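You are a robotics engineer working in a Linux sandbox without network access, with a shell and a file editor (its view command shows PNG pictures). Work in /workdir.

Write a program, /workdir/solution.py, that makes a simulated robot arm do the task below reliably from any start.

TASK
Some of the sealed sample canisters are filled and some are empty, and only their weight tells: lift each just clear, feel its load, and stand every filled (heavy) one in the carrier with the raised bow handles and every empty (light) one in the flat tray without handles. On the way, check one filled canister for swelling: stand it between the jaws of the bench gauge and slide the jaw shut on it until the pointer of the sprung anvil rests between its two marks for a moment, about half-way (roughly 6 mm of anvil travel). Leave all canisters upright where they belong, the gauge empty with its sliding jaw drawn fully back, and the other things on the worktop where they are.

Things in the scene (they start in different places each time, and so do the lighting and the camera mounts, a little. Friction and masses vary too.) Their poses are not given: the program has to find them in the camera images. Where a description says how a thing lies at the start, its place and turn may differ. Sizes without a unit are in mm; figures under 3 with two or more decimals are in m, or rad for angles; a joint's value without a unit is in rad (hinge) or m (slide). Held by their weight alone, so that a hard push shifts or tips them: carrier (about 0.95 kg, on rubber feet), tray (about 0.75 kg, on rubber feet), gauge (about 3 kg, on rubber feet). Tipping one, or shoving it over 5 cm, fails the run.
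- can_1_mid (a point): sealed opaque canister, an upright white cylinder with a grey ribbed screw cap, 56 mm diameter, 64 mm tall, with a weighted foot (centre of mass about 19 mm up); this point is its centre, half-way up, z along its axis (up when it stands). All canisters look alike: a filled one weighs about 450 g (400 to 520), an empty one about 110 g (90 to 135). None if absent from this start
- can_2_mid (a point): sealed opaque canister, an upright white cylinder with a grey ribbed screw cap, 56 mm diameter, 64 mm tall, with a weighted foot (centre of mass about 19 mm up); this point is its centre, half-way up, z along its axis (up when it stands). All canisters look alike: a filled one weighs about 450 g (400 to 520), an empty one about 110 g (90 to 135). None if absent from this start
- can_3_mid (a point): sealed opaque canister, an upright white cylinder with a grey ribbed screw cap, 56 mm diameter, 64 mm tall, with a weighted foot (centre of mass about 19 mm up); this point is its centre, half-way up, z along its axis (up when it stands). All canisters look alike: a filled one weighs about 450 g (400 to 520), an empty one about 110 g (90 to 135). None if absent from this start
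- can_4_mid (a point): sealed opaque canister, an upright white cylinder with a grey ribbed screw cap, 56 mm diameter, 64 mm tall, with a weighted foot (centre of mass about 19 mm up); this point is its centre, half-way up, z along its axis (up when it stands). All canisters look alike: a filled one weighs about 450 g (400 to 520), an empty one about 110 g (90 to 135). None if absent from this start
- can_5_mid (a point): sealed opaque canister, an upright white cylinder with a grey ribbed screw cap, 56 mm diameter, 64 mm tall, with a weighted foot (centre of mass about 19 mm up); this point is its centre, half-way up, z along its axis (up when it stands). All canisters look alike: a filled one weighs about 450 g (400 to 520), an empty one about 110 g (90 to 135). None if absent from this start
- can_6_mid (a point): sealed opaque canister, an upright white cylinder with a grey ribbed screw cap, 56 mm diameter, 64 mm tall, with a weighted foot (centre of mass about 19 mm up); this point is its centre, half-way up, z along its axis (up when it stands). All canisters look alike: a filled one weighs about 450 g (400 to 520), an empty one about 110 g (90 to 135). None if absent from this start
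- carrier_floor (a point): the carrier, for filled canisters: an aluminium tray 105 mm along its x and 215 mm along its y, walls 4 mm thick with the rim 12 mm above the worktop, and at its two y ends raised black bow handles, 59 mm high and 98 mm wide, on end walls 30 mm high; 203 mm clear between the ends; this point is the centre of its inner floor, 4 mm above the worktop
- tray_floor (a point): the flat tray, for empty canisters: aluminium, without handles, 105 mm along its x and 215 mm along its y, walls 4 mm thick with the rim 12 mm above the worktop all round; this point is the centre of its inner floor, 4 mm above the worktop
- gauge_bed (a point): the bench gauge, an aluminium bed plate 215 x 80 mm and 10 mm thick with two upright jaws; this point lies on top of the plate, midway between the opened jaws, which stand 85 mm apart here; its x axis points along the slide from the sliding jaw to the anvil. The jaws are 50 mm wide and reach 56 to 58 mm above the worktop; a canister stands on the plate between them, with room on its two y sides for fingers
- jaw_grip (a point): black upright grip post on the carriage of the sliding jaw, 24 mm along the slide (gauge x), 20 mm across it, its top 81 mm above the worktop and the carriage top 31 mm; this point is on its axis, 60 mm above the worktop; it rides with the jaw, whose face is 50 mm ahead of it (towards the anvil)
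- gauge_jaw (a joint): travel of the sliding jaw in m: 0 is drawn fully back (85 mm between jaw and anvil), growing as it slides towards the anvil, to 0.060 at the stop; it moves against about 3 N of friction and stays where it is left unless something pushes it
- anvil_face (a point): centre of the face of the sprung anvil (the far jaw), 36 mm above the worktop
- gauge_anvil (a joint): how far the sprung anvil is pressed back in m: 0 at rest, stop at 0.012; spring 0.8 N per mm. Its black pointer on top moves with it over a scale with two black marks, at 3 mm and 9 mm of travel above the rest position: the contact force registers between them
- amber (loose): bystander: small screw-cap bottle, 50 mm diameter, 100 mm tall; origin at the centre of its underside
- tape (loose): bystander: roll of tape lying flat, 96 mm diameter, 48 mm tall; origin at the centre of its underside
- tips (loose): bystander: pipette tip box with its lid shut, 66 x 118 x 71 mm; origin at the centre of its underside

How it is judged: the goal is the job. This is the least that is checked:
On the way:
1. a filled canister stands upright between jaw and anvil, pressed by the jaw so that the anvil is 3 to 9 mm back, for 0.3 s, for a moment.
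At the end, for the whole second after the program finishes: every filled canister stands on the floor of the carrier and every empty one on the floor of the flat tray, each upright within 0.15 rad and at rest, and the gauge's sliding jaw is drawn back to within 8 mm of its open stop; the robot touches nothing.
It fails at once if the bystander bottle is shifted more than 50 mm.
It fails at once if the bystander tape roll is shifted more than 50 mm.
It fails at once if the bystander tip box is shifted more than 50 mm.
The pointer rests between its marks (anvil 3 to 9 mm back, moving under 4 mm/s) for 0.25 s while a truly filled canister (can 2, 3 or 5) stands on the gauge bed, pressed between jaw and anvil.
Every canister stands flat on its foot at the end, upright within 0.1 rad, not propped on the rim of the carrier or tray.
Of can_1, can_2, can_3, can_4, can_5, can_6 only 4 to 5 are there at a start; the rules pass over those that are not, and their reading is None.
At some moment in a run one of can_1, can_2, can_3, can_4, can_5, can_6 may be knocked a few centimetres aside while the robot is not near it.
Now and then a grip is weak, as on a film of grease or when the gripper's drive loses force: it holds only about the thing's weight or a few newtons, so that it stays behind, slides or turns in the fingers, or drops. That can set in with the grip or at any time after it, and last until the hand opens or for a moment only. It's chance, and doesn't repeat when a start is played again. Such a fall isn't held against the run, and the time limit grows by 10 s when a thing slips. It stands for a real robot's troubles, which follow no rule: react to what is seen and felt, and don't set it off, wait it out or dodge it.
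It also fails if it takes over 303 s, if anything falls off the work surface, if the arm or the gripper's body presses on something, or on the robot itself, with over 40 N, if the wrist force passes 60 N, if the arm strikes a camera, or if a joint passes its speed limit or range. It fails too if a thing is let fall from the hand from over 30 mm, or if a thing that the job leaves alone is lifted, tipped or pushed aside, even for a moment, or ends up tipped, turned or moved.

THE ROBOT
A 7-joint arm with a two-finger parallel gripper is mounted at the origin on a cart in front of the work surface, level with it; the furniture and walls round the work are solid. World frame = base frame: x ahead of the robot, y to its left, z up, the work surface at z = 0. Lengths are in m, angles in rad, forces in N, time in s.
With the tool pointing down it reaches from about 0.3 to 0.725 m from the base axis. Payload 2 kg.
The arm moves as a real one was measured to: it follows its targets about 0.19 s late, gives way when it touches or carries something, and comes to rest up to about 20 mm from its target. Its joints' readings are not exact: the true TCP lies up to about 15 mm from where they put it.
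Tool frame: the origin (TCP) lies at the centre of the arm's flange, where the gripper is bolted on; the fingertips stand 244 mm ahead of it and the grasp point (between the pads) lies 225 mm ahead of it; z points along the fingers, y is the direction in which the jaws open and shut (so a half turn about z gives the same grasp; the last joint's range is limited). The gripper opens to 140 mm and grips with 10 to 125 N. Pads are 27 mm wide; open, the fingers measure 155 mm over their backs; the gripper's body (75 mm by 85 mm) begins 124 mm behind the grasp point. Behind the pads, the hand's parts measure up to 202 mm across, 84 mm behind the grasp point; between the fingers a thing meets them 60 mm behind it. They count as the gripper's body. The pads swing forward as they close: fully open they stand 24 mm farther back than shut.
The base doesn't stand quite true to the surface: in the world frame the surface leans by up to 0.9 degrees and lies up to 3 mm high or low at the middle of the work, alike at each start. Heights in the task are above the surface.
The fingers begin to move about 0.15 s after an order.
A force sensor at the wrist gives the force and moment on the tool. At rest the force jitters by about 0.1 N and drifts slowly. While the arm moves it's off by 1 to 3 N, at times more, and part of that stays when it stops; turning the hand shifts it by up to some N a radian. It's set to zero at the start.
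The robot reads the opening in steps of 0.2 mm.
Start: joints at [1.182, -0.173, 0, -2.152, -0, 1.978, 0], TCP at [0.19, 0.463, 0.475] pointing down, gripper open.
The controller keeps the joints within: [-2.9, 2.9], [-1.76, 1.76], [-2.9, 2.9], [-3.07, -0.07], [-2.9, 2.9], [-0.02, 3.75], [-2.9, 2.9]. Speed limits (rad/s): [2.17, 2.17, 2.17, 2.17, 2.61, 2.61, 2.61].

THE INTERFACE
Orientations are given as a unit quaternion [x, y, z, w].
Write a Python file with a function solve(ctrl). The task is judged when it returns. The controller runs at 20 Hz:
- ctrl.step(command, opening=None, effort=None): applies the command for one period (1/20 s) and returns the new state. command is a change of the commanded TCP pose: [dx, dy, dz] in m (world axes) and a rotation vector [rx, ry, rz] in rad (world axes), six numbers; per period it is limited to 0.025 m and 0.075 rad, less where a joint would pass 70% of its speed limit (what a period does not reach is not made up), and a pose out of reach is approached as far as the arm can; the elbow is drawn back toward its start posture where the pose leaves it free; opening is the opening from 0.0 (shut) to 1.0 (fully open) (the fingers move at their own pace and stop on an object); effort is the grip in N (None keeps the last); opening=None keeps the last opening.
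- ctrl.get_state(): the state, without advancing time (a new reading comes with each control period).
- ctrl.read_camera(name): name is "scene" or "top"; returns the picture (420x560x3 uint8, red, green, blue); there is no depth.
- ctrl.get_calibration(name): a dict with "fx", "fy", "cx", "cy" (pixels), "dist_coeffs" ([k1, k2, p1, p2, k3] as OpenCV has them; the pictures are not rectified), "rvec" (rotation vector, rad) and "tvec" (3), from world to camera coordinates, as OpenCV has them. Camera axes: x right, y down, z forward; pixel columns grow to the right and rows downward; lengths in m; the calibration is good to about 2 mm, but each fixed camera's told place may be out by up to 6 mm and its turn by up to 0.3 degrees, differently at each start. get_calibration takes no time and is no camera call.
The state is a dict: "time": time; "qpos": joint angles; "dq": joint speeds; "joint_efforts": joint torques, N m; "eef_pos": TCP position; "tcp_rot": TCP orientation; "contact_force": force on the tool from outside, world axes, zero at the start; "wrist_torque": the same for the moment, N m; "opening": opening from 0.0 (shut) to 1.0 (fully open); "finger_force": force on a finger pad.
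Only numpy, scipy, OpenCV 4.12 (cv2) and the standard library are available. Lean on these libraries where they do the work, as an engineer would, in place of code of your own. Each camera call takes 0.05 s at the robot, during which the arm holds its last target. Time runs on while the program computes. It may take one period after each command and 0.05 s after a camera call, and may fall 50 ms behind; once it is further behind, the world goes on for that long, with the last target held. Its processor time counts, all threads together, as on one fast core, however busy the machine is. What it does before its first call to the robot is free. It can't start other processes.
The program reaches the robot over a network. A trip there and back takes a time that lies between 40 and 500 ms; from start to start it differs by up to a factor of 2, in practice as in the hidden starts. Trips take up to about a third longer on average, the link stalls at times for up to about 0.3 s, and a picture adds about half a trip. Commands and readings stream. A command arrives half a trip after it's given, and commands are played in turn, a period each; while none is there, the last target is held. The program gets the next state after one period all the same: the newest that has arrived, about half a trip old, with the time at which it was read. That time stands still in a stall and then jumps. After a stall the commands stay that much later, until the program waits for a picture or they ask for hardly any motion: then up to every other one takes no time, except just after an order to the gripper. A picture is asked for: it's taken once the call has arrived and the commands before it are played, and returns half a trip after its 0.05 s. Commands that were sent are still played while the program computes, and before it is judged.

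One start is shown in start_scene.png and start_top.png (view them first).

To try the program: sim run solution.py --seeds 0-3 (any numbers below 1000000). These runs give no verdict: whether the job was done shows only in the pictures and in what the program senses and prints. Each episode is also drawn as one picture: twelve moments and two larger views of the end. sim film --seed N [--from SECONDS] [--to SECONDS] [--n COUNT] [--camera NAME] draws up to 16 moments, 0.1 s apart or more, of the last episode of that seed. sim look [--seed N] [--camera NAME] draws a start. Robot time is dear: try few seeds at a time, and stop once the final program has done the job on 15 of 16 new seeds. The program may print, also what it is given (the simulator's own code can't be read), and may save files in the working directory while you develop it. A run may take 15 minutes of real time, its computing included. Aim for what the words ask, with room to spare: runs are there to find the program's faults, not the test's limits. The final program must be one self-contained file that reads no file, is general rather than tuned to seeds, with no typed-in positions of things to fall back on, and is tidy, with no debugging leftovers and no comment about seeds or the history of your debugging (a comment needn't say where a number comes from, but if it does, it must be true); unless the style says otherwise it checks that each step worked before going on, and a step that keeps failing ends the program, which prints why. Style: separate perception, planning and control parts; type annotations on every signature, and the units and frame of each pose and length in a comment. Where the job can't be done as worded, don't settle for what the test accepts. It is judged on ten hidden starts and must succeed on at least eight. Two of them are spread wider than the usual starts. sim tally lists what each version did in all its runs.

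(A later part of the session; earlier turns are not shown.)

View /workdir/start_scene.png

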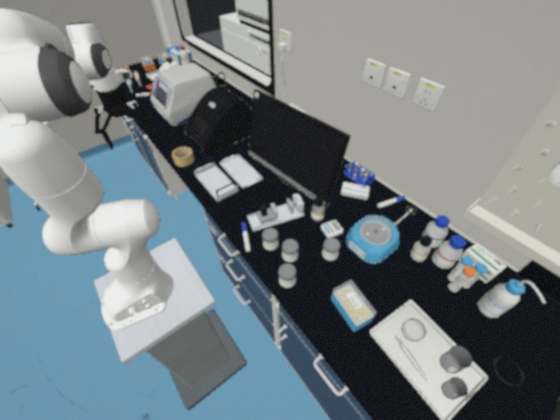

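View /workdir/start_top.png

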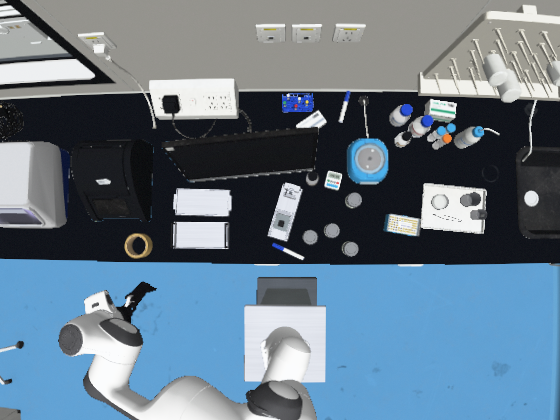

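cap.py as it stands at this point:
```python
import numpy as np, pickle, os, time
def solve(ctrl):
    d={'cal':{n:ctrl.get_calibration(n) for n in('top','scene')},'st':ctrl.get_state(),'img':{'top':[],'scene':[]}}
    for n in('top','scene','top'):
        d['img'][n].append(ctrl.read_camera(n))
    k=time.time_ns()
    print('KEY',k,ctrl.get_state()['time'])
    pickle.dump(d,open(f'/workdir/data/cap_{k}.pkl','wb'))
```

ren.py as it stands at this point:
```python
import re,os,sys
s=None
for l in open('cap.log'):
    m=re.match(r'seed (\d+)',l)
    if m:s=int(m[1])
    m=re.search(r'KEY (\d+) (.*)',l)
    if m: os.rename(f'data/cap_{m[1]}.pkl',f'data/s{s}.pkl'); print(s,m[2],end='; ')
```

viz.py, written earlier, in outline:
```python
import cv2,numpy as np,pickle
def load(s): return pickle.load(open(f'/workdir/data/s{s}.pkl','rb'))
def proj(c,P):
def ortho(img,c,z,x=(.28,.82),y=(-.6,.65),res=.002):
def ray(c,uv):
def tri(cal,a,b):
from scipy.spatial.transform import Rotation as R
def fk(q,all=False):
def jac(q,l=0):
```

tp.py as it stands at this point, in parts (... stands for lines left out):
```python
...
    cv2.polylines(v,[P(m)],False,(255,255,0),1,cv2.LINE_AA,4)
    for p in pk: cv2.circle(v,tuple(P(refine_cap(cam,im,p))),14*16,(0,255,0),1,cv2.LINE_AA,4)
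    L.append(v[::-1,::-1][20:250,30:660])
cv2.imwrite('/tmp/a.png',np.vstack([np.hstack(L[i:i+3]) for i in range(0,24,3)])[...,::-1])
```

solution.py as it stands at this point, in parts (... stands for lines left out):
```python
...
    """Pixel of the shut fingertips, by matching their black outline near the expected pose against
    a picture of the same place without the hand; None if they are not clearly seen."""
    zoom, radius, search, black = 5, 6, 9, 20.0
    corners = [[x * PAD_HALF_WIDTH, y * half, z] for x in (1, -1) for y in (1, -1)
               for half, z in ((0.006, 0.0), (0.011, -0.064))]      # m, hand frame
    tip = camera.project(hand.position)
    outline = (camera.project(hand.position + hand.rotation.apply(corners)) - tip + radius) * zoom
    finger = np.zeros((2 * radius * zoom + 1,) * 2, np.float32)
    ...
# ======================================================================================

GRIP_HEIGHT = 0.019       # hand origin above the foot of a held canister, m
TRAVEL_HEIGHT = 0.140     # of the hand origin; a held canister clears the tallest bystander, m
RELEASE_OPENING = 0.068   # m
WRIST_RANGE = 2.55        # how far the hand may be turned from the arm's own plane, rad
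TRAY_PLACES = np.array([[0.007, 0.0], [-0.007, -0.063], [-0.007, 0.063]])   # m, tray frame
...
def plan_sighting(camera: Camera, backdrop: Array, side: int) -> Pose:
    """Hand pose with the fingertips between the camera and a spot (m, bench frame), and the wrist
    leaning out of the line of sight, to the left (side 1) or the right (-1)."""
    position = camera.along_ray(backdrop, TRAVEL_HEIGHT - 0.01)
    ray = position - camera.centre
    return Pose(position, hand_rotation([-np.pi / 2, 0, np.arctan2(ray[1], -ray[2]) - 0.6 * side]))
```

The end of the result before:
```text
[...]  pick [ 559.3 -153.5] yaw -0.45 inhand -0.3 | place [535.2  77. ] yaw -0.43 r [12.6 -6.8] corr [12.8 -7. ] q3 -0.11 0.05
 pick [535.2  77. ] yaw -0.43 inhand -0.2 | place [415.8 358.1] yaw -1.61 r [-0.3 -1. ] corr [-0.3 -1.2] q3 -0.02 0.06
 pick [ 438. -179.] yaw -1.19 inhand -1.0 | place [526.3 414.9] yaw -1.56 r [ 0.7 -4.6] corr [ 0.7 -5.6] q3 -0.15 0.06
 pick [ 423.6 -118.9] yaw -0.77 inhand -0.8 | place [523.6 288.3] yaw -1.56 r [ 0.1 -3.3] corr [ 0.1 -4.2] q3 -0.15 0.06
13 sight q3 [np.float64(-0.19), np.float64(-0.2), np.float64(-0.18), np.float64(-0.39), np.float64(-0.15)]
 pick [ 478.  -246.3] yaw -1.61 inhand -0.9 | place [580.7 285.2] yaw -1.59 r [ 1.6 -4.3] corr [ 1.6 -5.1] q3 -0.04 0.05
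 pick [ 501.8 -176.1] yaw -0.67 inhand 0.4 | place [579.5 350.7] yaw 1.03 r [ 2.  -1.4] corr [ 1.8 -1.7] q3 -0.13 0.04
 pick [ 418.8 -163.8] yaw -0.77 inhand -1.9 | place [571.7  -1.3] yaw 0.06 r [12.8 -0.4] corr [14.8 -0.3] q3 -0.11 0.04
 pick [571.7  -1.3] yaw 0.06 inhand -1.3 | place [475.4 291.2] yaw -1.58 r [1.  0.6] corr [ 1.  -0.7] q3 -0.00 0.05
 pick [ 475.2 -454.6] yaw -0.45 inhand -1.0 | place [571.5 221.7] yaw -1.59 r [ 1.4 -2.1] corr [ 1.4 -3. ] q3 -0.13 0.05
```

```bash
cd /workdir; python3 - <<'E'
import re
s=open('solution.py').read()
def rep(a,b):
    global s
    assert s.count(a)==1,(s.count(a),a)
    s=s.replace(a,b)
s=''.join(l for l in s.splitlines(True) if not re.search(r'self\.report\(f"(gripped|released|weights|landed|jaw stop|travel)',l))
rep('''    corners = [[x * PAD_HALF_WIDTH, y * half, z] for x in (1, -1) for y in (1, -1)
               for half, z in ((0.006, 0.0), (0.011, -0.064))]      # m, hand frame
''','''    corners = [[sx * x, sy * y, z] for sx in (1, -1) for sy in (1, -1)
               for x, y, z in ((0.0117, 0.006, 0.0), (PAD_HALF_WIDTH, FINGER_THICKNESS, -0.064))]   # m, hand frame
''')
rep("TRAVEL_HEIGHT = 0.140 ","TRAVEL_HEIGHT = 0.160 ")
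rep("camera.along_ray(backdrop, TRAVEL_HEIGHT - 0.01)","camera.along_ray(backdrop, SIGHTING_HEIGHT)")
rep("RELEASE_OPENING = ","SIGHTING_HEIGHT = 0.130   # of the fingertips while they are shown to the camera, m\nRELEASE_OPENING = ")
open('solution.py','w').write(s)
E
sim run cap.py --seeds 24-63 > cap.log; python3 ren.py >/dev/null; cat > tp.py <<'E'
from viz import load
from solution import *
L=[]
for s in range(24,64):
    d=load(s);cam=Camera.from_calibration(d['cal']['top']);im=np.mean(d['img']['top'],0).astype(np.float32)
    c,tr=find_trays(cam,im);g=find_gauge(cam,im);m=find_monitor_edge(cam,im);S=cap_score(cam,im);lay=Layout(c,tr,g,m)
    pk=np.argwhere((S>.3)&(S==cv2.dilate(S,disc(22))));sc=sorted([round(float(S[tuple(p)]),2) for p in pk if .32<np.linalg.norm(BENCH_GRID.to_bench(p))<.76])[::-1][:6]
    cans=find_canisters(cam,im,im);cl=clutter_map(cam,im);rem=list(cans);cle=[]
    while rem:
        p=max([plan_pick(lay,cl,x,[]) for x in rem],key=lambda g:g.clearance);cle.append(round(p.clearance*1e3));rem=[x for x in rem if x is not p.xy];cl=cl&(np.linalg.norm(bench_cells()-p.xy,axis=-1)>.037)
    sl=[]
    for t in(c,tr):
        o=[]
        for k in range(3): p=plan_slot(lay,t,o);o.append(p.xy);sl.append(round(p.clearance*1e3))
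    print(s,sc,len(cans),'rmax %.2f'%max(np.linalg.norm(cans,axis=1)),'pick',cle,'slot',sl,'jaw %.3f %.2f'%find_post(cam,im,g),m is not None)
    v=cam.plan_view(im,.012).astype(np.uint8).copy()
    P=lambda xy:np.int32((np.array(xy)-BENCH_GRID.origin)[...,::-1]/.002*16)
    q=np.array([[1,1],[1,-1],[-1,-1],[-1,1]])
    for f,h,col in((c,TRAY_HALF,(255,0,0)),(tr,TRAY_HALF,(0,255,0)),(Fixture(g.to_bench([-BED_FROM_PLATE,0]),g.yaw),PLATE_HALF,(0,255,255))): cv2.polylines(v,[P(f.to_bench(q*h))],True,col,1,cv2.LINE_AA,4)
    cv2.polylines(v,[P(m)],False,(255,255,0),1,cv2.LINE_AA,4)
    for p in cans: cv2.circle(v,tuple(P(p)),14*16,(0,255,0),1,cv2.LINE_AA,4)
    L.append(cv2.resize(v[::-1,::-1][20:250,30:660],None,fx=.75,fy=.75,interpolation=cv2.INTER_AREA))
cv2.imwrite('/tmp/a.png',np.vstack([np.hstack(L[i:i+4]) for i in range(0,40,4)])[...,::-1])
E
python3 tp.py
```

View /tmp/a.png

```bash
cd /workdir; sed -n '/^# Planning/,/^# The job/p' solution.py; awk 'length>120' solution.py; wc -l solution.py
```

```text
24 [0.86, 0.85, 0.81, 0.81, 0.76, 0.41] 5 rmax 0.65 pick [51, 25, 8, 2, 0] slot [15, 10, 10, 15, 10, 10] jaw 0.027 0.64 True
25 [0.93, 0.9, 0.89, 0.88, 0.87, 0.38] 5 rmax 0.61 pick [27, 27, 27, 65, 25] slot [15, 10, 10, 15, 10, 10] jaw 0.030 0.72 True
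26 [0.88, 0.83, 0.81, 0.78, 0.49, 0.37] 4 rmax 0.60 pick [29, 27, 40, 27] slot [15, 10, 10, 15, 10, 10] jaw 0.036 0.61 True
27 [0.95, 0.9, 0.89, 0.83, 0.39, 0.39] 4 rmax 0.67 pick [72, 40, 60, 27] slot [15, 10, 10, 15, 10, 10] jaw 0.040 0.73 True
28 [0.93, 0.87, 0.85, 0.85, 0.81, 0.38] 5 rmax 0.62 pick [31, 39, 29, 29, 27] slot [15, 10, 10, 15, 10, 10] jaw 0.029 0.71 True
29 [0.9, 0.9, 0.89, 0.89, 0.89, 0.39] 5 rmax 0.61 pick [28, 29, 35, 21, 28] slot [15, 10, 10, 15, 10, 10] jaw 0.021 0.70 True
30 [0.89, 0.88, 0.88, 0.86, 0.4, 0.36] 4 rmax 0.64 pick [48, 39, 26, 26] slot [15, 10, 10, 15, 10, 10] jaw 0.033 0.73 True
31 [0.84, 0.82, 0.79, 0.76, 0.75, 0.34] 5 rmax 0.63 pick [29, 47, 26, 55, 25] slot [15, 10, 10, 15, 10, 10] jaw 0.022 0.59 True
32 [0.88, 0.86, 0.84, 0.79, 0.51, 0.35] 4 rmax 0.59 pick [29, 26, 25, 28] slot [15, 10, 10, 15, 10, 10] jaw 0.039 0.71 True
33 [0.94, 0.88, 0.86, 0.86, 0.86, 0.35] 5 rmax 0.64 pick [30, 27, 25, 25, 65] slot [15, 10, 10, 15, 10, 10] jaw 0.011 0.73 True
34 [0.89, 0.87, 0.85, 0.83, 0.8, 0.39] 5 rmax 0.63 pick [36, 29, 28, 27, 49] slot [15, 10, 10, 15, 10, 10] jaw 0.019 0.62 True
35 [0.91, 0.9, 0.9, 0.86, 0.34, 0.33] 4 rmax 0.57 pick [43, 55, 32, 26] slot [15, 10, 10, 15, 10, 10] jaw 0.009 0.66 True
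36 [0.93, 0.91, 0.9, 0.87, 0.41, 0.37] 4 rmax 0.70 pick [73, 28, 26, 26] slot [15, 10, 10, 15, 10, 10] jaw 0.025 0.68 True
37 [0.89, 0.85, 0.83, 0.83, 0.35, 0.34] 4 rmax 0.57 pick [30, 27, 23, 19] slot [15, 10, 10, 15, 10, 10] jaw 0.015 0.67 True
38 [0.91, 0.85, 0.84, 0.78, 0.48, 0.34] 4 rmax 0.64 pick [28, 86, 27, 25] slot [15, 10, 10, 15, 10, 10] jaw 0.044 0.68 True
39 [0.93, 0.92, 0.89, 0.88, 0.87, 0.39] 5 rmax 0.63 pick [30, 28, 28, 27, 58] slot [15, 10, 10, 15, 10, 10] jaw 0.029 0.67 True
40 [0.92, 0.82, 0.82, 0.82, 0.78, 0.39] 5 rmax 0.71 pick [26, 28, 27, 25, 9] slot [15, 10, 10, 15, 10, 10] jaw 0.025 0.62 True
41 [0.94, 0.87, 0.83, 0.79, 0.35, 0.34] 4 rmax 0.59 pick [42, 30, 30, 27] slot [15, 10, 10, 12, 9, 9] jaw 0.039 0.65 True
42 [0.92, 0.92, 0.87, 0.86, 0.37, 0.35] 4 rmax 0.69 pick [99, 27, 29, 26] slot [15, 10, 10, 11, 10, 10] jaw 0.017 0.62 True
43 [0.9, 0.89, 0.87, 0.78, 0.4, 0.33] 4 rmax 0.57 pick [28, 70, 27, 66] slot [15, 10, 10, 15, 10, 10] jaw 0.031 0.66 True
44 [0.92, 0.9, 0.9, 0.89, 0.86, 0.38] 5 rmax 0.69 pick [40, 28, 27, 27, 26] slot [15, 10, 10, 15, 10, 10] jaw 0.017 0.74 True
45 [0.97, 0.94, 0.82, 0.79, 0.36, 0.34] 4 rmax 0.58 pick [29, 68, 28, 107] slot [15, 10, 10, 14, 10, 10] jaw 0.009 0.80 True
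46 [0.89, 0.83, 0.81, 0.8, 0.79, 0.34] 5 rmax 0.70 pick [30, 62, 31, 26, 26] slot [15, 10, 10, 15, 10, 10] jaw 0.013 0.72 True
47 [0.92, 0.89, 0.88, 0.84, 0.81, 0.35] 5 rmax 0.72 pick [43, 30, 27, 37, 25] slot [15, 10, 10, 15, 10, 10] jaw 0.005 0.71 True
48 [0.91, 0.91, 0.91, 0.87, 0.86, 0.35] 5 rmax 0.68 pick [53, 44, 26, 25, 15] slot [15, 10, 10, 15, 10, 10] jaw 0.020 0.68 True
49 [0.92, 0.91, 0.9, 0.85, 0.85, 0.51] 5 rmax 0.67 pick [44, 63, 26, 26, 27] slot [15, 10, 10, 15, 10, 10] jaw 0.050 0.69 True
50 [0.93, 0.85, 0.83, 0.82, 0.49, 0.36] 4 rmax 0.65 pick [79, 58, 27, 25] slot [15, 10, 10, 15, 10, 10] jaw 0.047 0.75 True
51 [0.95, 0.9, 0.89, 0.87, 0.35, 0.32] 4 rmax 0.69 pick [28, 30, 29, 96] slot [15, 10, 10, 10, 10, 7] jaw 0.014 0.59 True
52 [0.94, 0.82, 0.81, 0.81, 0.81, 0.49] 5 rmax 0.64 pick [46, 30, 31, 28, 25] slot [15, 10, 10, 15, 10, 10] jaw 0.045 0.78 True
53 [0.93, 0.92, 0.91, 0.9, 0.39, 0.33] 4 rmax 0.60 pick [30, 29, 29, 28] slot [15, 10, 10, 15, 10, 10] jaw 0.008 0.78 True
54 [0.93, 0.88, 0.88, 0.86, 0.83, 0.48] 5 rmax 0.66 pick [50, 49, 28, 26, 46] slot [15, 10, 10, 15, 10, 10] jaw 0.048 0.64 True
55 [0.89, 0.89, 0.88, 0.84, 0.84, 0.35] 5 rmax 0.65 pick [31, 31, 30, 30, 29] slot [15, 10, 10, 15, 10, 10] jaw 0.016 0.71 True
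56 [0.91, 0.91, 0.89, 0.87, 0.87, 0.34] 5 rmax 0.63 pick [29, 30, 28, 53, 24] slot [15, 10, 10, 15, 10, 10] jaw 0.026 0.75 True
57 [0.92, 0.91, 0.88, 0.87, 0.78, 0.35] 5 rmax 0.58 pick [36, 27, 29, 25, 25] slot [10, 9, 9, 15, 10, 10] jaw 0.006 0.70 True
58 [0.88, 0.88, 0.87, 0.83, 0.82, 0.36] 5 rmax 0.63 pick [53, 46, 44, 30, 27] slot [15, 10, 10, 15, 10, 10] jaw 0.010 0.67 True
59 [0.92, 0.89, 0.89, 0.84, 0.45, 0.34] 4 rmax 0.71 pick [30, 38, 26, 15] slot [15, 10, 10, 15, 10, 10] jaw 0.041 0.67 True
60 [0.91, 0.91, 0.89, 0.88, 0.36, 0.33] 4 rmax 0.61 pick [39, 30, 29, 59] slot [15, 10, 10, 15, 10, 10] jaw 0.012 0.70 True
61 [0.88, 0.81, 0.79, 0.78, 0.38, 0.36] 4 rmax 0.59 pick [30, 56, 28, 81] slot [15, 10, 10, 15, 10, 10] jaw 0.041 0.63 True
62 [0.93, 0.89, 0.89, 0.88, 0.84, 0.44] 5 rmax 0.61 pick [33, 29, 28, 26, 53] slot [15, 10, 10, 15, 10, 10] jaw 0.036 0.75 True
63 [0.91, 0.86, 0.85, 0.83, 0.78, 0.36] 5 rmax 0.60 pick [29, 28, 27, 30, 108] slot [15, 10, 10, 10, 9, 9] jaw 0.033 0.68 True
```

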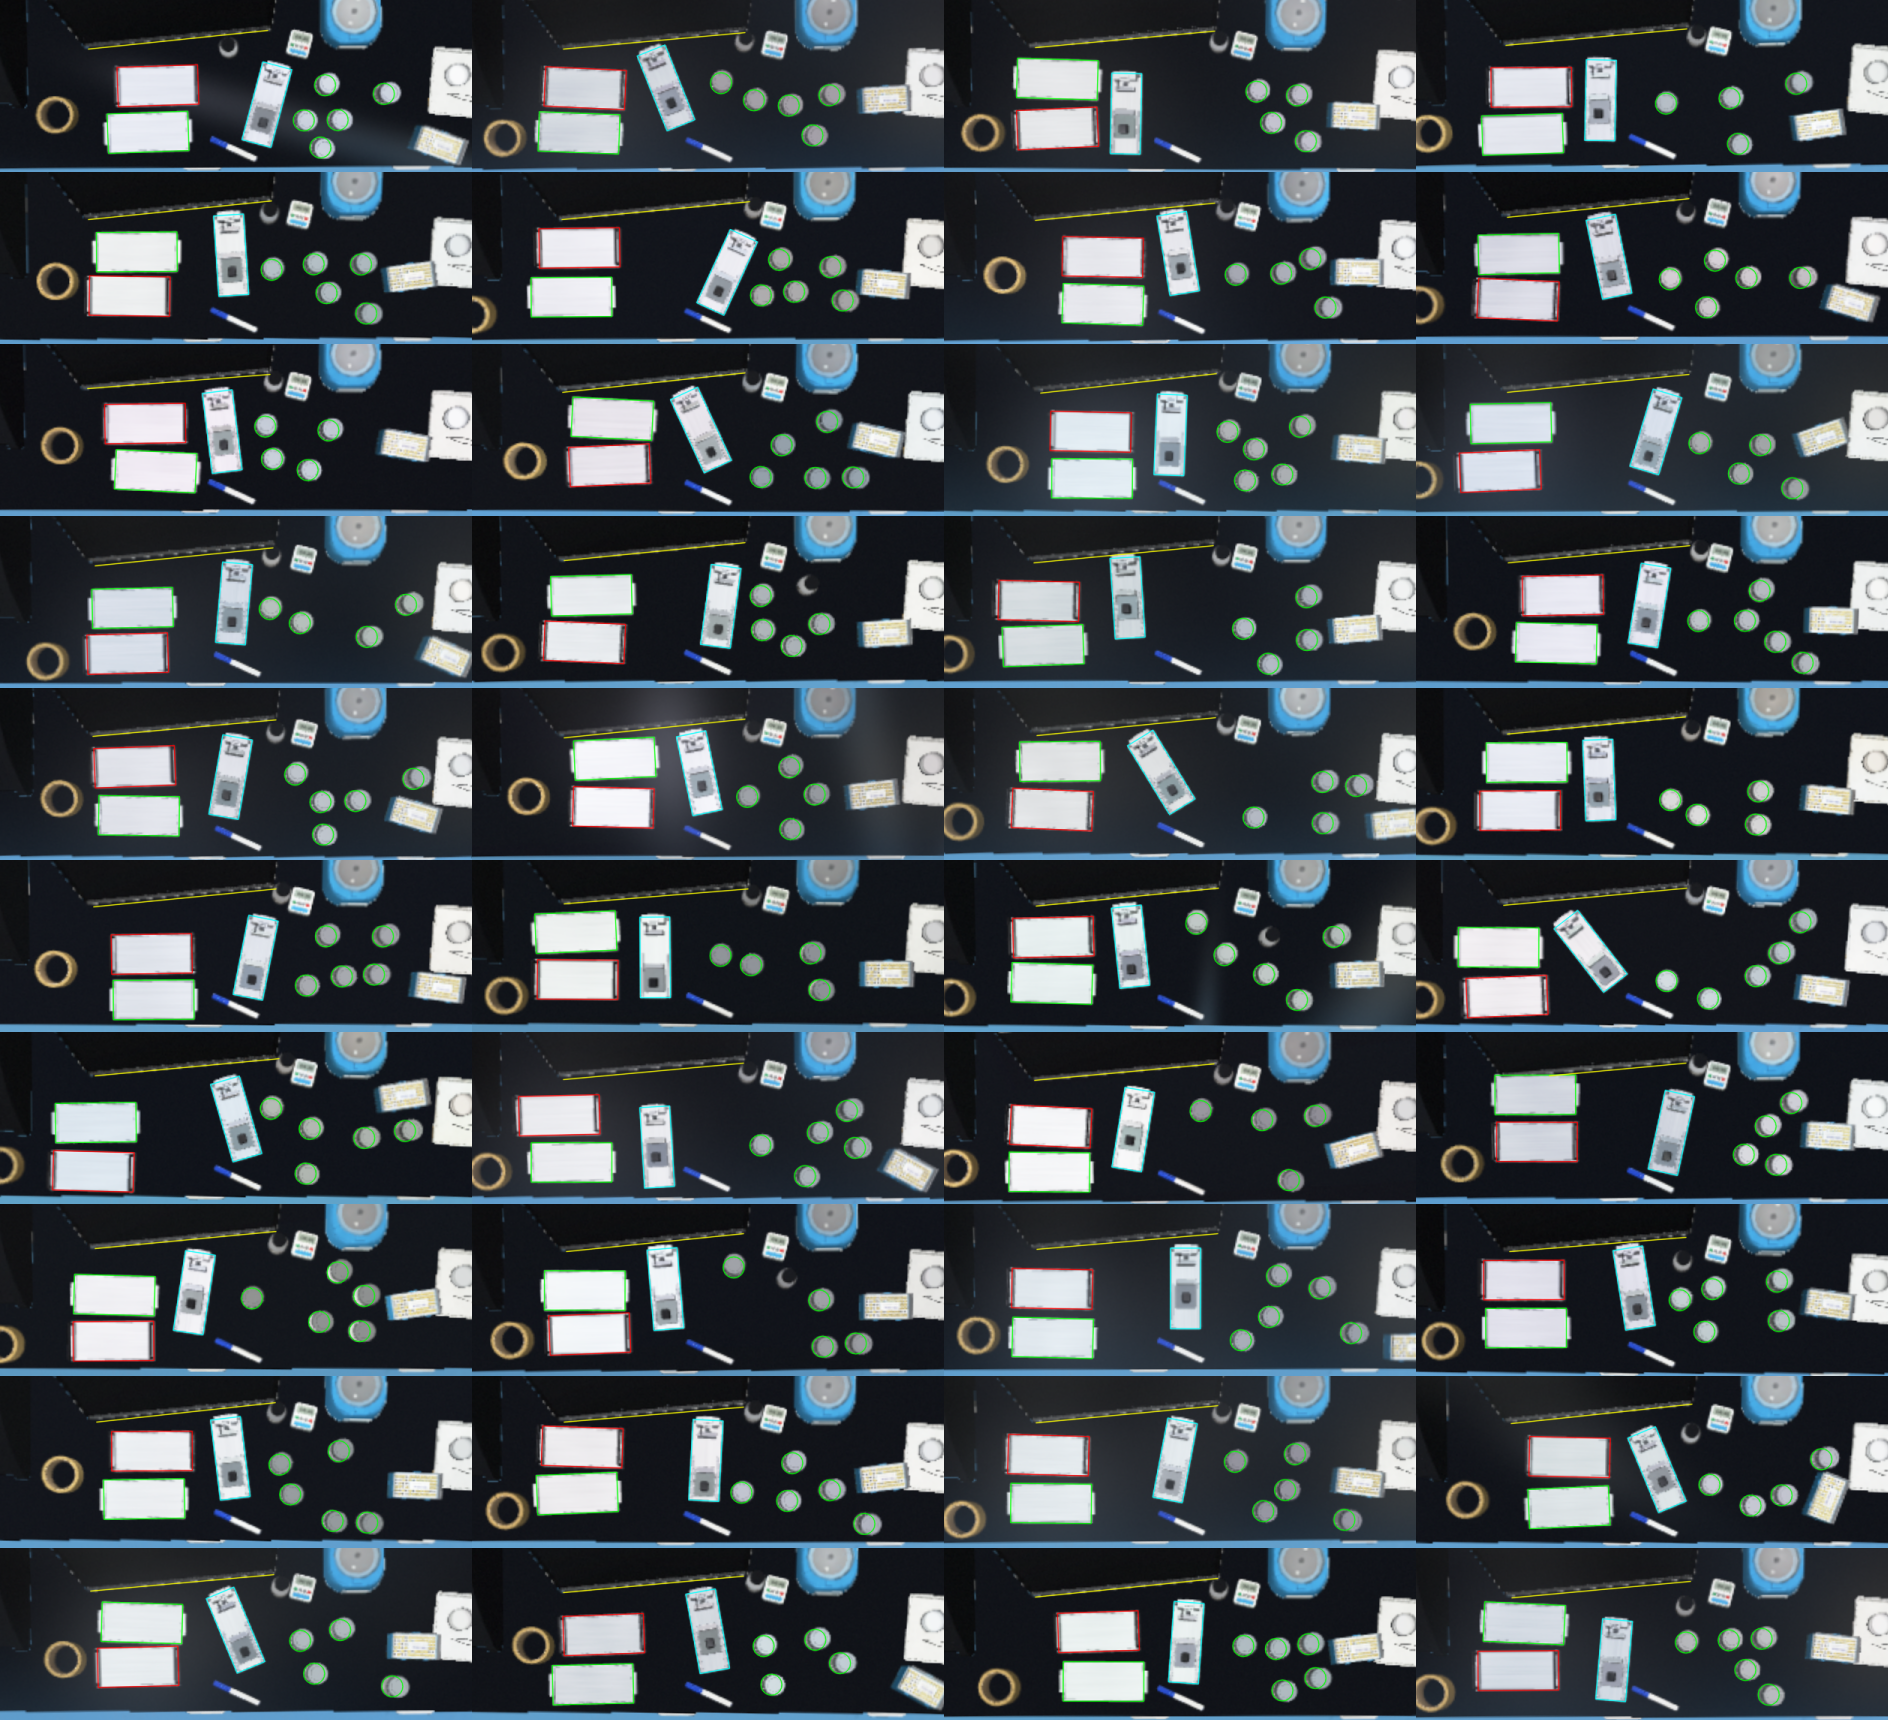

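```text
# Planning
# ======================================================================================

GRIP_HEIGHT = 0.019       # hand origin above the foot of a held canister, m
TRAVEL_HEIGHT = 0.160     # of the hand origin; a held canister clears the tallest bystander, m
SIGHTING_HEIGHT = 0.130   # of the fingertips while they are shown to the camera, m
RELEASE_OPENING = 0.068   # m
WRIST_RANGE = 2.55        # how far the hand may be turned from the arm's own plane, rad
TRAY_PLACES = np.array([[0.007, 0.0], [-0.007, -0.063], [-0.007, 0.063]])   # m, tray frame
HAND_DOWN = Rotation.from_euler("x", np.pi)
MONITOR_LEAN = 0.010      # how far the screen has leant back at the height of the finger links, m


@dataclass(frozen=True)
class Grasp:
    """Where the hand, pointing down, takes or leaves a canister."""
    xy: Array            # m, bench frame
    floor: float         # height of what the canister stands on, m
    yaw: float           # rad, bench x to hand x
    opening: float       # of the fingers while they are round the canister, m
    clearance: float     # to the nearest other thing, m


@dataclass(frozen=True)
class Layout:
    """The things that stay put."""
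    carrier: Fixture
    tray: Fixture
    gauge: Fixture
    monitor: Array | None    # two points on its lower edge, m, bench frame

    def home_of(self, filled: bool) -> Fixture:
        return self.carrier if filled else self.tray

    def tray_under(self, xy: Array) -> Fixture | None:
        """The tray that a point (m, bench frame) is over, if any."""
        return next((tray for tray in (self.carrier, self.tray) if tray.covers(xy, TRAY_HALF)), None)

    def in_gauge(self, xy: Array) -> bool:
        """Whether a point (m, bench frame) is on the gauge's bed."""
        return self.gauge.covers(xy, np.array([JAW_GAP / 2, PLATE_HALF[1]]))

    def monitor_distance(self, xy: Array) -> Array:
        """How far points (..., 2) are in front of the monitor, m. If it was not seen, the far
        side of the farther tray stands in for it."""
        edge = self.monitor
        if edge is None:
            farther = max(self.carrier, self.tray, key=lambda tray: tray.centre[0])
            edge = farther.to_bench([TRAY_HALF, TRAY_HALF * [1, -1]])
        normal = np.array([edge[0, 1] - edge[1, 1], edge[1, 0] - edge[0, 0]])
        return (edge[0] - xy) @ normal / np.linalg.norm(normal) * np.sign(normal @ edge[0])


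def hand_rotation(angles: Any) -> Rotation:
    """The hand pointing down, then turned about bench z, y and x by three angles (rad)."""
    return Rotation.from_euler("zyx", angles) * HAND_DOWN


def hand_angles(rotation: Rotation) -> Array:
    """Inverse of hand_rotation."""
    return (rotation * HAND_DOWN.inv()).as_euler("zyx")


def pointing_down(position: Array, yaw: float) -> Pose:
    """Hand pose at a position (m, bench frame) with a yaw (rad)."""
    return Pose(position, hand_rotation([yaw, 0, 0]))


def plan_sighting(camera: Camera, backdrop: Array, side: int) -> Pose:
    """Hand pose with the fingertips between the camera and a spot (m, bench frame), and the wrist
    leaning out of the line of sight, to the left (side 1) or the right (-1)."""
    position = camera.along_ray(backdrop, SIGHTING_HEIGHT)
    ray = position - camera.centre
    return Pose(position, hand_rotation([-np.pi / 2, 0, np.arctan2(ray[1], -ray[2]) - 0.6 * side]))


def reachable_yaw(yaw: float, xy: Array, preferred: float) -> float:
    """The yaw or its half turn, whichever the wrist can take at xy and is nearer the preferred."""
    options = yaw + np.pi * np.arange(-2, 3)
    options = options[np.abs(options - np.arctan2(xy[1], xy[0])) < WRIST_RANGE]
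    return float(options[np.argmin(np.abs(options - preferred))])


def finger_points(yaw: float, inner: float, outer: float) -> Array:
    """Points (n, 2) that cover both fingers between two distances from the hand's axis;
    m, bench axes, relative to the hand."""
    across, along = np.meshgrid(np.linspace(-PAD_HALF_WIDTH, PAD_HALF_WIDTH, 5), np.linspace(inner, outer, 4))
    one = np.column_stack([across.ravel(), along.ravel()])
    return Fixture(np.zeros(2), yaw).to_bench(np.vstack([one, -one]))


def free_distance(clutter: Array) -> Array:
    """Distance (m) from each cell of the bench grid to the nearest clutter."""
    return cv2.distanceTransform(np.uint8(~clutter), cv2.DIST_L2, 5) * BENCH_GRID.cell


def bench_cells() -> Array:
    """xy (m, bench frame) of every cell of the bench grid."""
    return BENCH_GRID.to_bench(np.moveaxis(np.indices(BENCH_GRID.shape), 0, -1))


def plan_touch_spot(clutter: Array, near: Array) -> Array:
    """A bare spot of the worktop near a point, for the shut fingers; xy, m, bench frame."""
    cells = bench_cells()
    merit = np.minimum(free_distance(clutter), 0.06) - 0.1 * np.linalg.norm(cells - near, axis=-1)
    merit[cells[..., 0] < near[0] - 0.05] = -1   # keeps away from the bench's front edge
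    return cells[np.unravel_index(np.argmax(merit), merit.shape)]


def tray_clearance(layout: Layout, tray: Fixture, xy: Array, yaw: float, opening: float,
                   others: list[Array]) -> Array:
    """Clearance (m) of the hand round canisters at points (n, 2) in a tray, to the other
    canisters, the carrier's bows and the monitor."""
    fingers = xy[:, None] + finger_points(yaw, opening / 2, opening / 2 + FINGER_THICKNESS)
    links = xy[:, None] + finger_points(yaw, 0, opening / 2 + LINK_OVERHANG)
    gaps = [layout.monitor_distance(links) + MONITOR_LEAN]
    gaps += [np.linalg.norm(fingers - other, axis=-1) - CAN_RADIUS for other in others]
    if tray is layout.carrier:
        gaps.append(TRAY_CLEAR_HALF[1] - np.abs(tray.to_local(fingers)[..., 1]))
    return np.min([gap.min(axis=1) for gap in gaps], axis=0)


def plan_gauge_grasp(layout: Layout, xy: Array) -> Grasp:
    """The grasp of a canister at xy (m, bench frame) in the gauge, from its two free sides."""
    return Grasp(xy, PLATE_TOP, reachable_yaw(layout.gauge.yaw, xy, 0), 0.080, CAN_RADIUS - PAD_HALF_WIDTH)


def plan_pick(layout: Layout, clutter: Array, xy: Array, others: list[Array]) -> Grasp:
    """The grasp of the canister at xy (m, bench frame) that leaves the fingers most room."""
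    if layout.in_gauge(xy):
        return plan_gauge_grasp(layout, xy)
    tray = layout.tray_under(xy)
    room = free_distance(clutter & (np.linalg.norm(bench_cells() - xy, axis=-1) > CAN_RADIUS + 0.009))
    options = []
    for opening in (0.090, 0.080, 0.072):
        for yaw in np.radians(np.arange(-140, 40, 6)):
            if tray is None:
                pads = finger_points(yaw, opening / 2, opening / 2 + FINGER_THICKNESS)
                links = finger_points(yaw, opening / 2, opening / 2 + LINK_OVERHANG)
                gap = min(BENCH_GRID.sample(room, xy + pads).min(),
                          BENCH_GRID.sample(room, xy + links).min() + 0.008)
            else:
                gap = tray_clearance(layout, tray, xy[None], yaw, opening, others)[0]
            merit = (min(gap, opening / 2 - CAN_RADIUS) + 0.3 * min(gap, 0.025)
                     - 0.001 * abs(yaw + np.pi / 4))
            options.append((merit, Grasp(xy, 0.0 if tray is None else TRAY_FLOOR,
                                         reachable_yaw(yaw, xy, -1), opening, float(gap))))
    return max(options, key=lambda option: option[0])[1]


def plan_slot(layout: Layout, tray: Fixture, others: list[Array]) -> Grasp:
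    """Where to stand a canister in a tray: near one of three places in a staggered row,
    shifted and turned to leave most room round the canister and the hand."""
    local = np.mgrid[-0.016:0.0161:0.002, -0.070:0.0701:0.002].reshape(2, -1).T
    xy = tray.to_bench(local)
    room = (TRAY_CLEAR_HALF - np.abs(local)).min(axis=1) - CAN_RADIUS
    for other in others:
        room = np.minimum(room, np.linalg.norm(xy - other, axis=1) - 2 * CAN_RADIUS)
    astray = (np.abs(local[:, None] - TRAY_PLACES) @ [0.03, 0.6]).min(axis=1)
    options = []
    for turn in np.radians(np.arange(-90, 90, 10)):
        yaw = tray.yaw - np.pi / 2 + turn
        gap = np.minimum(room, tray_clearance(layout, tray, xy, yaw, RELEASE_OPENING, others))
        merit = np.minimum(gap, 0.010) - np.minimum(astray, 0.008) - 0.001 * abs(turn)
        best = np.argmax(merit)
        options.append((merit[best], Grasp(xy[best], TRAY_FLOOR, reachable_yaw(yaw, xy[best], -np.pi / 2),
                                           RELEASE_OPENING, float(gap[best]))))
    return max(options, key=lambda option: option[0])[1]


# ======================================================================================
# Control
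# ======================================================================================

class Arm:
    """Makes the hand follow a goal pose in the bench frame. The arm is soft and its joints
    stick, so the command leads the goal by the friction's dead band and by an integral trim."""

    PERIOD = 0.05                 # s
    LAG = 7                       # periods from a command to the reading that shows its effect
    TRIM_GAIN = 0.07              # per period
    TRIM_LIMIT = np.array([0.03] * 3 + [0.12] * 3)                   # m, rad
    STEP_LIMIT = (0.024, 0.072)                                      # m, rad per period
    JOINT_STEP_LIMIT = 0.06                                          # rad per period
    BUMP_FORCE = 22.0                                                # N
    FRICTION = np.array([1.1, 1.5, 1.1, 1.6, 0.4, 0.38, 0.40])       # N m, the part compensated
    JOINT_STIFFNESS = np.diag([40.0, 30, 50, 25, 35, 25, 10])        # N m / rad
    TOOL_STIFFNESS = np.diag([750.0, 750, 750, 15, 15, 15])          # N / m, N m / rad

    def __init__(self, ctrl: Any, calibration: Calibration) -> None:
        self.ctrl, self.calibration = ctrl, calibration
        self.state = ctrl.get_state()
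        # The flange pose commanded so far, base frame.
        self.sent = Pose(np.array(self.state["eef_pos"]), Rotation.from_quat(self.state["tcp_rot"]))
        self.wanted = self.sent
        self.trim = np.zeros(6)        # m and rad, bench axes
        self.free = np.eye(6)          # projects on the directions in which the trim may work
        self.sliding = np.zeros(7)     # -1 to 1: which way each joint last moved
        self.forces: deque[Array] = deque([np.zeros(3)], maxlen=40)
        self.goals: deque[Pose] = deque(maxlen=self.LAG + 4)
        self.bumped = False
        self.repeats = 0               # periods for which no new reading has come
        self.stalled = False           # the link stalled, so commands queue and arrive late
        self.hold_here()

    @property
    def hand(self) -> Pose:
        return self.calibration.hand(self.joints)

    @property
    def joints(self) -> Array:
        return np.array(self.state["qpos"])

    @property
    def goal(self) -> Pose:
        return self.goals[-1]

    @property
    def opening(self) -> float:
        """Gap between the pads, m."""
        return self.state["opening"] * FULL_OPENING

    def force(self, periods: int = 2) -> Array:
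        """Mean force on the hand over the last periods; N, bench axes."""
        return np.mean(list(self.forces)[-periods:], axis=0)

    def hold_here(self) -> None:
        """Take the present pose as the goal."""
        self.goals.extend([self.hand] * self.goals.maxlen)

    def tick(self, goal: Pose, opening: float | None = None, effort: float | None = None) -> None:
        """Run one control period towards the goal; opening in m, effort in N."""
        hand, frames = self.hand, joint_frames(self.joints)
        self.goals.append(goal)
        self._update_trim(hand)

        # The flange pose, as the joint readings would have it, that puts the hand on the goal.
        flange = frames[-1]
        rotation = (Rotation.from_matrix(flange[:3, :3]) * hand.rotation.inv()
                    * Rotation.from_rotvec(self.trim[3:]) * goal.rotation)
        tip = flange[:3, 3] + TIP_AHEAD * flange[:3, 2] + goal.position + self.trim[:3] - hand.position
        wanted = Pose(tip - TIP_AHEAD * rotation.apply(UP), rotation)
        axes = frames[:, :3, 2]
        jacobian = np.hstack([np.cross(axes, flange[:3, 3] - frames[:, :3, 3]), axes]).T
        inverse = np.linalg.pinv(jacobian)
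        lead = self._friction_lead(jacobian, inverse, self._twist(self.wanted, wanted))
        self.wanted = wanted

        command = self._twist(self.sent, self._moved(wanted, lead))
        command /= max(1.0, np.linalg.norm(command[:3]) / self.STEP_LIMIT[0],
                       np.linalg.norm(command[3:]) / self.STEP_LIMIT[1],
                       np.abs(inverse @ command).max() / self.JOINT_STEP_LIMIT)
        self.sent = self._moved(self.sent, command)
        before = self.state["time"]
        self.state = self.ctrl.step(command, None if opening is None else opening / FULL_OPENING, effort)
        self.forces.append(np.array(self.state["contact_force"]))
        self.repeats = self.repeats + 1 if self.state["time"] == before else 0
        self.stalled |= self.repeats >= 2
        self._stop_at_a_bump()

    def _stop_at_a_bump(self) -> None:
        """Give way, once, when the force gets higher than any step of the job needs."""
        force = np.linalg.norm(self.force(3))
        if force < self.BUMP_FORCE / 2:
            self.bumped = False
        elif force > self.BUMP_FORCE and not self.bumped:
            self.bumped = True
            self.trim[:] = 0
            self.hold_here()
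            raise StepFailed("the hand bumped into something")

    def _update_trim(self, hand: Pose) -> None:
        """Integrate the pose error while the goal moves slowly, except along its motion, where
        the error is mostly lag."""
        motion = self._twist(self.goals[0], self.goal)
        distance = np.linalg.norm(motion[:3])
        if distance > 0.09 or np.linalg.norm(motion[3:]) > 0.05 or self.repeats:
            return
        error = self.free @ self._twist(hand, self.goals[-self.LAG])
        if distance > 0.001:
            error[:3] -= motion[:3] * (error[:3] @ motion[:3]) / distance ** 2
        gain = self.TRIM_GAIN / 2 if self.stalled else self.TRIM_GAIN
        self.trim += gain * np.clip(error, -self.TRIM_LIMIT / 4, self.TRIM_LIMIT / 4)
        self.trim = np.clip(self.trim, -self.TRIM_LIMIT, self.TRIM_LIMIT)

    @staticmethod
    def _twist(start: Pose, end: Pose) -> Array:
        """Shift (m) and rotation vector (rad) from one pose to another."""
        return np.concatenate([end.position - start.position, (end.rotation * start.rotation.inv()).as_rotvec()])

    @staticmethod
    def _moved(pose: Pose, twist: Array) -> Pose:
        return Pose(pose.position + twist[:3], Rotation.from_rotvec(twist[3:]) * pose.rotation)

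    def _friction_lead(self, jacobian: Array, inverse: Array, motion: Array) -> Array:
        """Offset of the flange (m, rad) that takes up the joints' friction for a motion."""
        joint_motion = inverse @ motion
        elbow = self.joints[2]
        if abs(elbow) > 0.03:   # the robot's controller is swinging the elbow back
            joint_motion -= 0.03 * elbow * (np.eye(7) - inverse @ jacobian)[2]
        self.sliding = np.clip(self.sliding + joint_motion / 0.001, -1, 1)
        stiffness = self.JOINT_STIFFNESS + jacobian.T @ self.TOOL_STIFFNESS @ jacobian
        return jacobian @ np.linalg.solve(stiffness, self.FRICTION * self.sliding)

    def wait(self, seconds: float) -> None:
        for _ in range(round(seconds / self.PERIOD)):
            self.catch_up()
            self.tick(self.goal)

    def catch_up(self) -> None:
        """After a stall, let the queued commands play out, which waiting for a picture does."""
        if self.stalled:
            self.picture()

    def move(self, target: Pose, speed: float = 0.35, watch: Callable[[], None] | None = None) -> None:
        """Go straight to the target with a smooth start and stop; speed (m/s) is the peak.
        The hand turns the way round that keeps the last joint within its range."""
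        self.catch_up()
        start = self.goal
        shift = target.position - start.position
        first, last = (hand_angles(pose.rotation) for pose in (start, target))
        distance = np.linalg.norm(shift)
        seconds = max(1.5 * distance / speed, 1.5 * np.linalg.norm(last - first), np.sqrt(6 * distance))
        for phase in np.linspace(0, 1, int(seconds / self.PERIOD) + 3)[1:]:
            share = phase ** 2 * (3 - 2 * phase)
            self.tick(Pose(start.position + share * shift, hand_rotation(first + share * (last - first))))
            if watch is not None:
                watch()

    def settle(self, tolerance: float = 0.002, patience: float = 2.5) -> None:
        """Wait until the hand rests within the tolerance (m) of its goal, at most patience (s)."""
        calm = 0
        for _ in range(round(patience / self.PERIOD)):
            self.wait(self.PERIOD)
            error = self.free @ self._twist(self.hand, self.goal)
            near = np.linalg.norm(error * [1, 1, 0.3, 0.1, 0.1, 0.03]) < tolerance
            calm = calm + 1 if near else 0
            if calm >= 4:
                return
        if np.linalg.norm(error[:3]) > 0.008:
            raise StepFailed("the hand does not get to where it is sent")

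    def push(self, direction: Array, distance: float, speed: float, limit: float, rest: Array) -> bool:
        """Advance along a unit direction (bench axes) by the distance (m) at the speed (m/s).
        Returns True, having stopped, if the force against the motion rises by limit (N) over rest."""
        start = self.goal
        steps = max(1, round(distance / speed / self.PERIOD))
        trims = deque([self.trim.copy()], maxlen=self.LAG)
        for step in range(1, steps + self.LAG):
            self.catch_up()
            self.tick(Pose(start.position + direction * distance * min(step / steps, 1), start.rotation))
            trims.append(self.trim.copy())
            if (rest - self.force()) @ direction > limit:
                self.trim = trims[0]
                self.goals.extend([self.goals[-self.LAG + 2]] * self.goals.maxlen)
                self.constrain(direction)
                return True
        return False

    def constrain(self, *directions: Array) -> None:
        """Stop trimming along unit directions (bench axes) in which the hand cannot move."""
        for direction in directions:
            keep = np.eye(6)
            keep[:3, :3] -= np.outer(direction, direction)
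            self.free = keep @ self.free @ keep

    def unconstrain(self) -> None:
        self.free = np.eye(6)

    def hold_still(self) -> None:
        """Stop trimming the position while the hand holds a thing that stands on the bench."""
        self.constrain(*np.eye(3))

    def set_opening(self, opening: float, effort: float | None = None) -> None:
        """Order the fingers to an opening (m) and grip (N), without waiting for them."""
        self.tick(self.goal, opening, effort)

    def await_fingers(self) -> None:
        """Wait until the fingers have carried out their order."""
        self.wait(0.5)
        for _ in range(15):
            before = self.opening
            self.wait(0.15)
            if abs(self.opening - before) < 0.0005:
                return

    def picture(self) -> Array:
        """A picture from the top camera, taken once all commands so far are played."""
        image = self.ctrl.read_camera("top")
        self.stalled, self.repeats = False, 0
        return image.astype(np.float32)


# ======================================================================================
# The job
1265 solution.py
```

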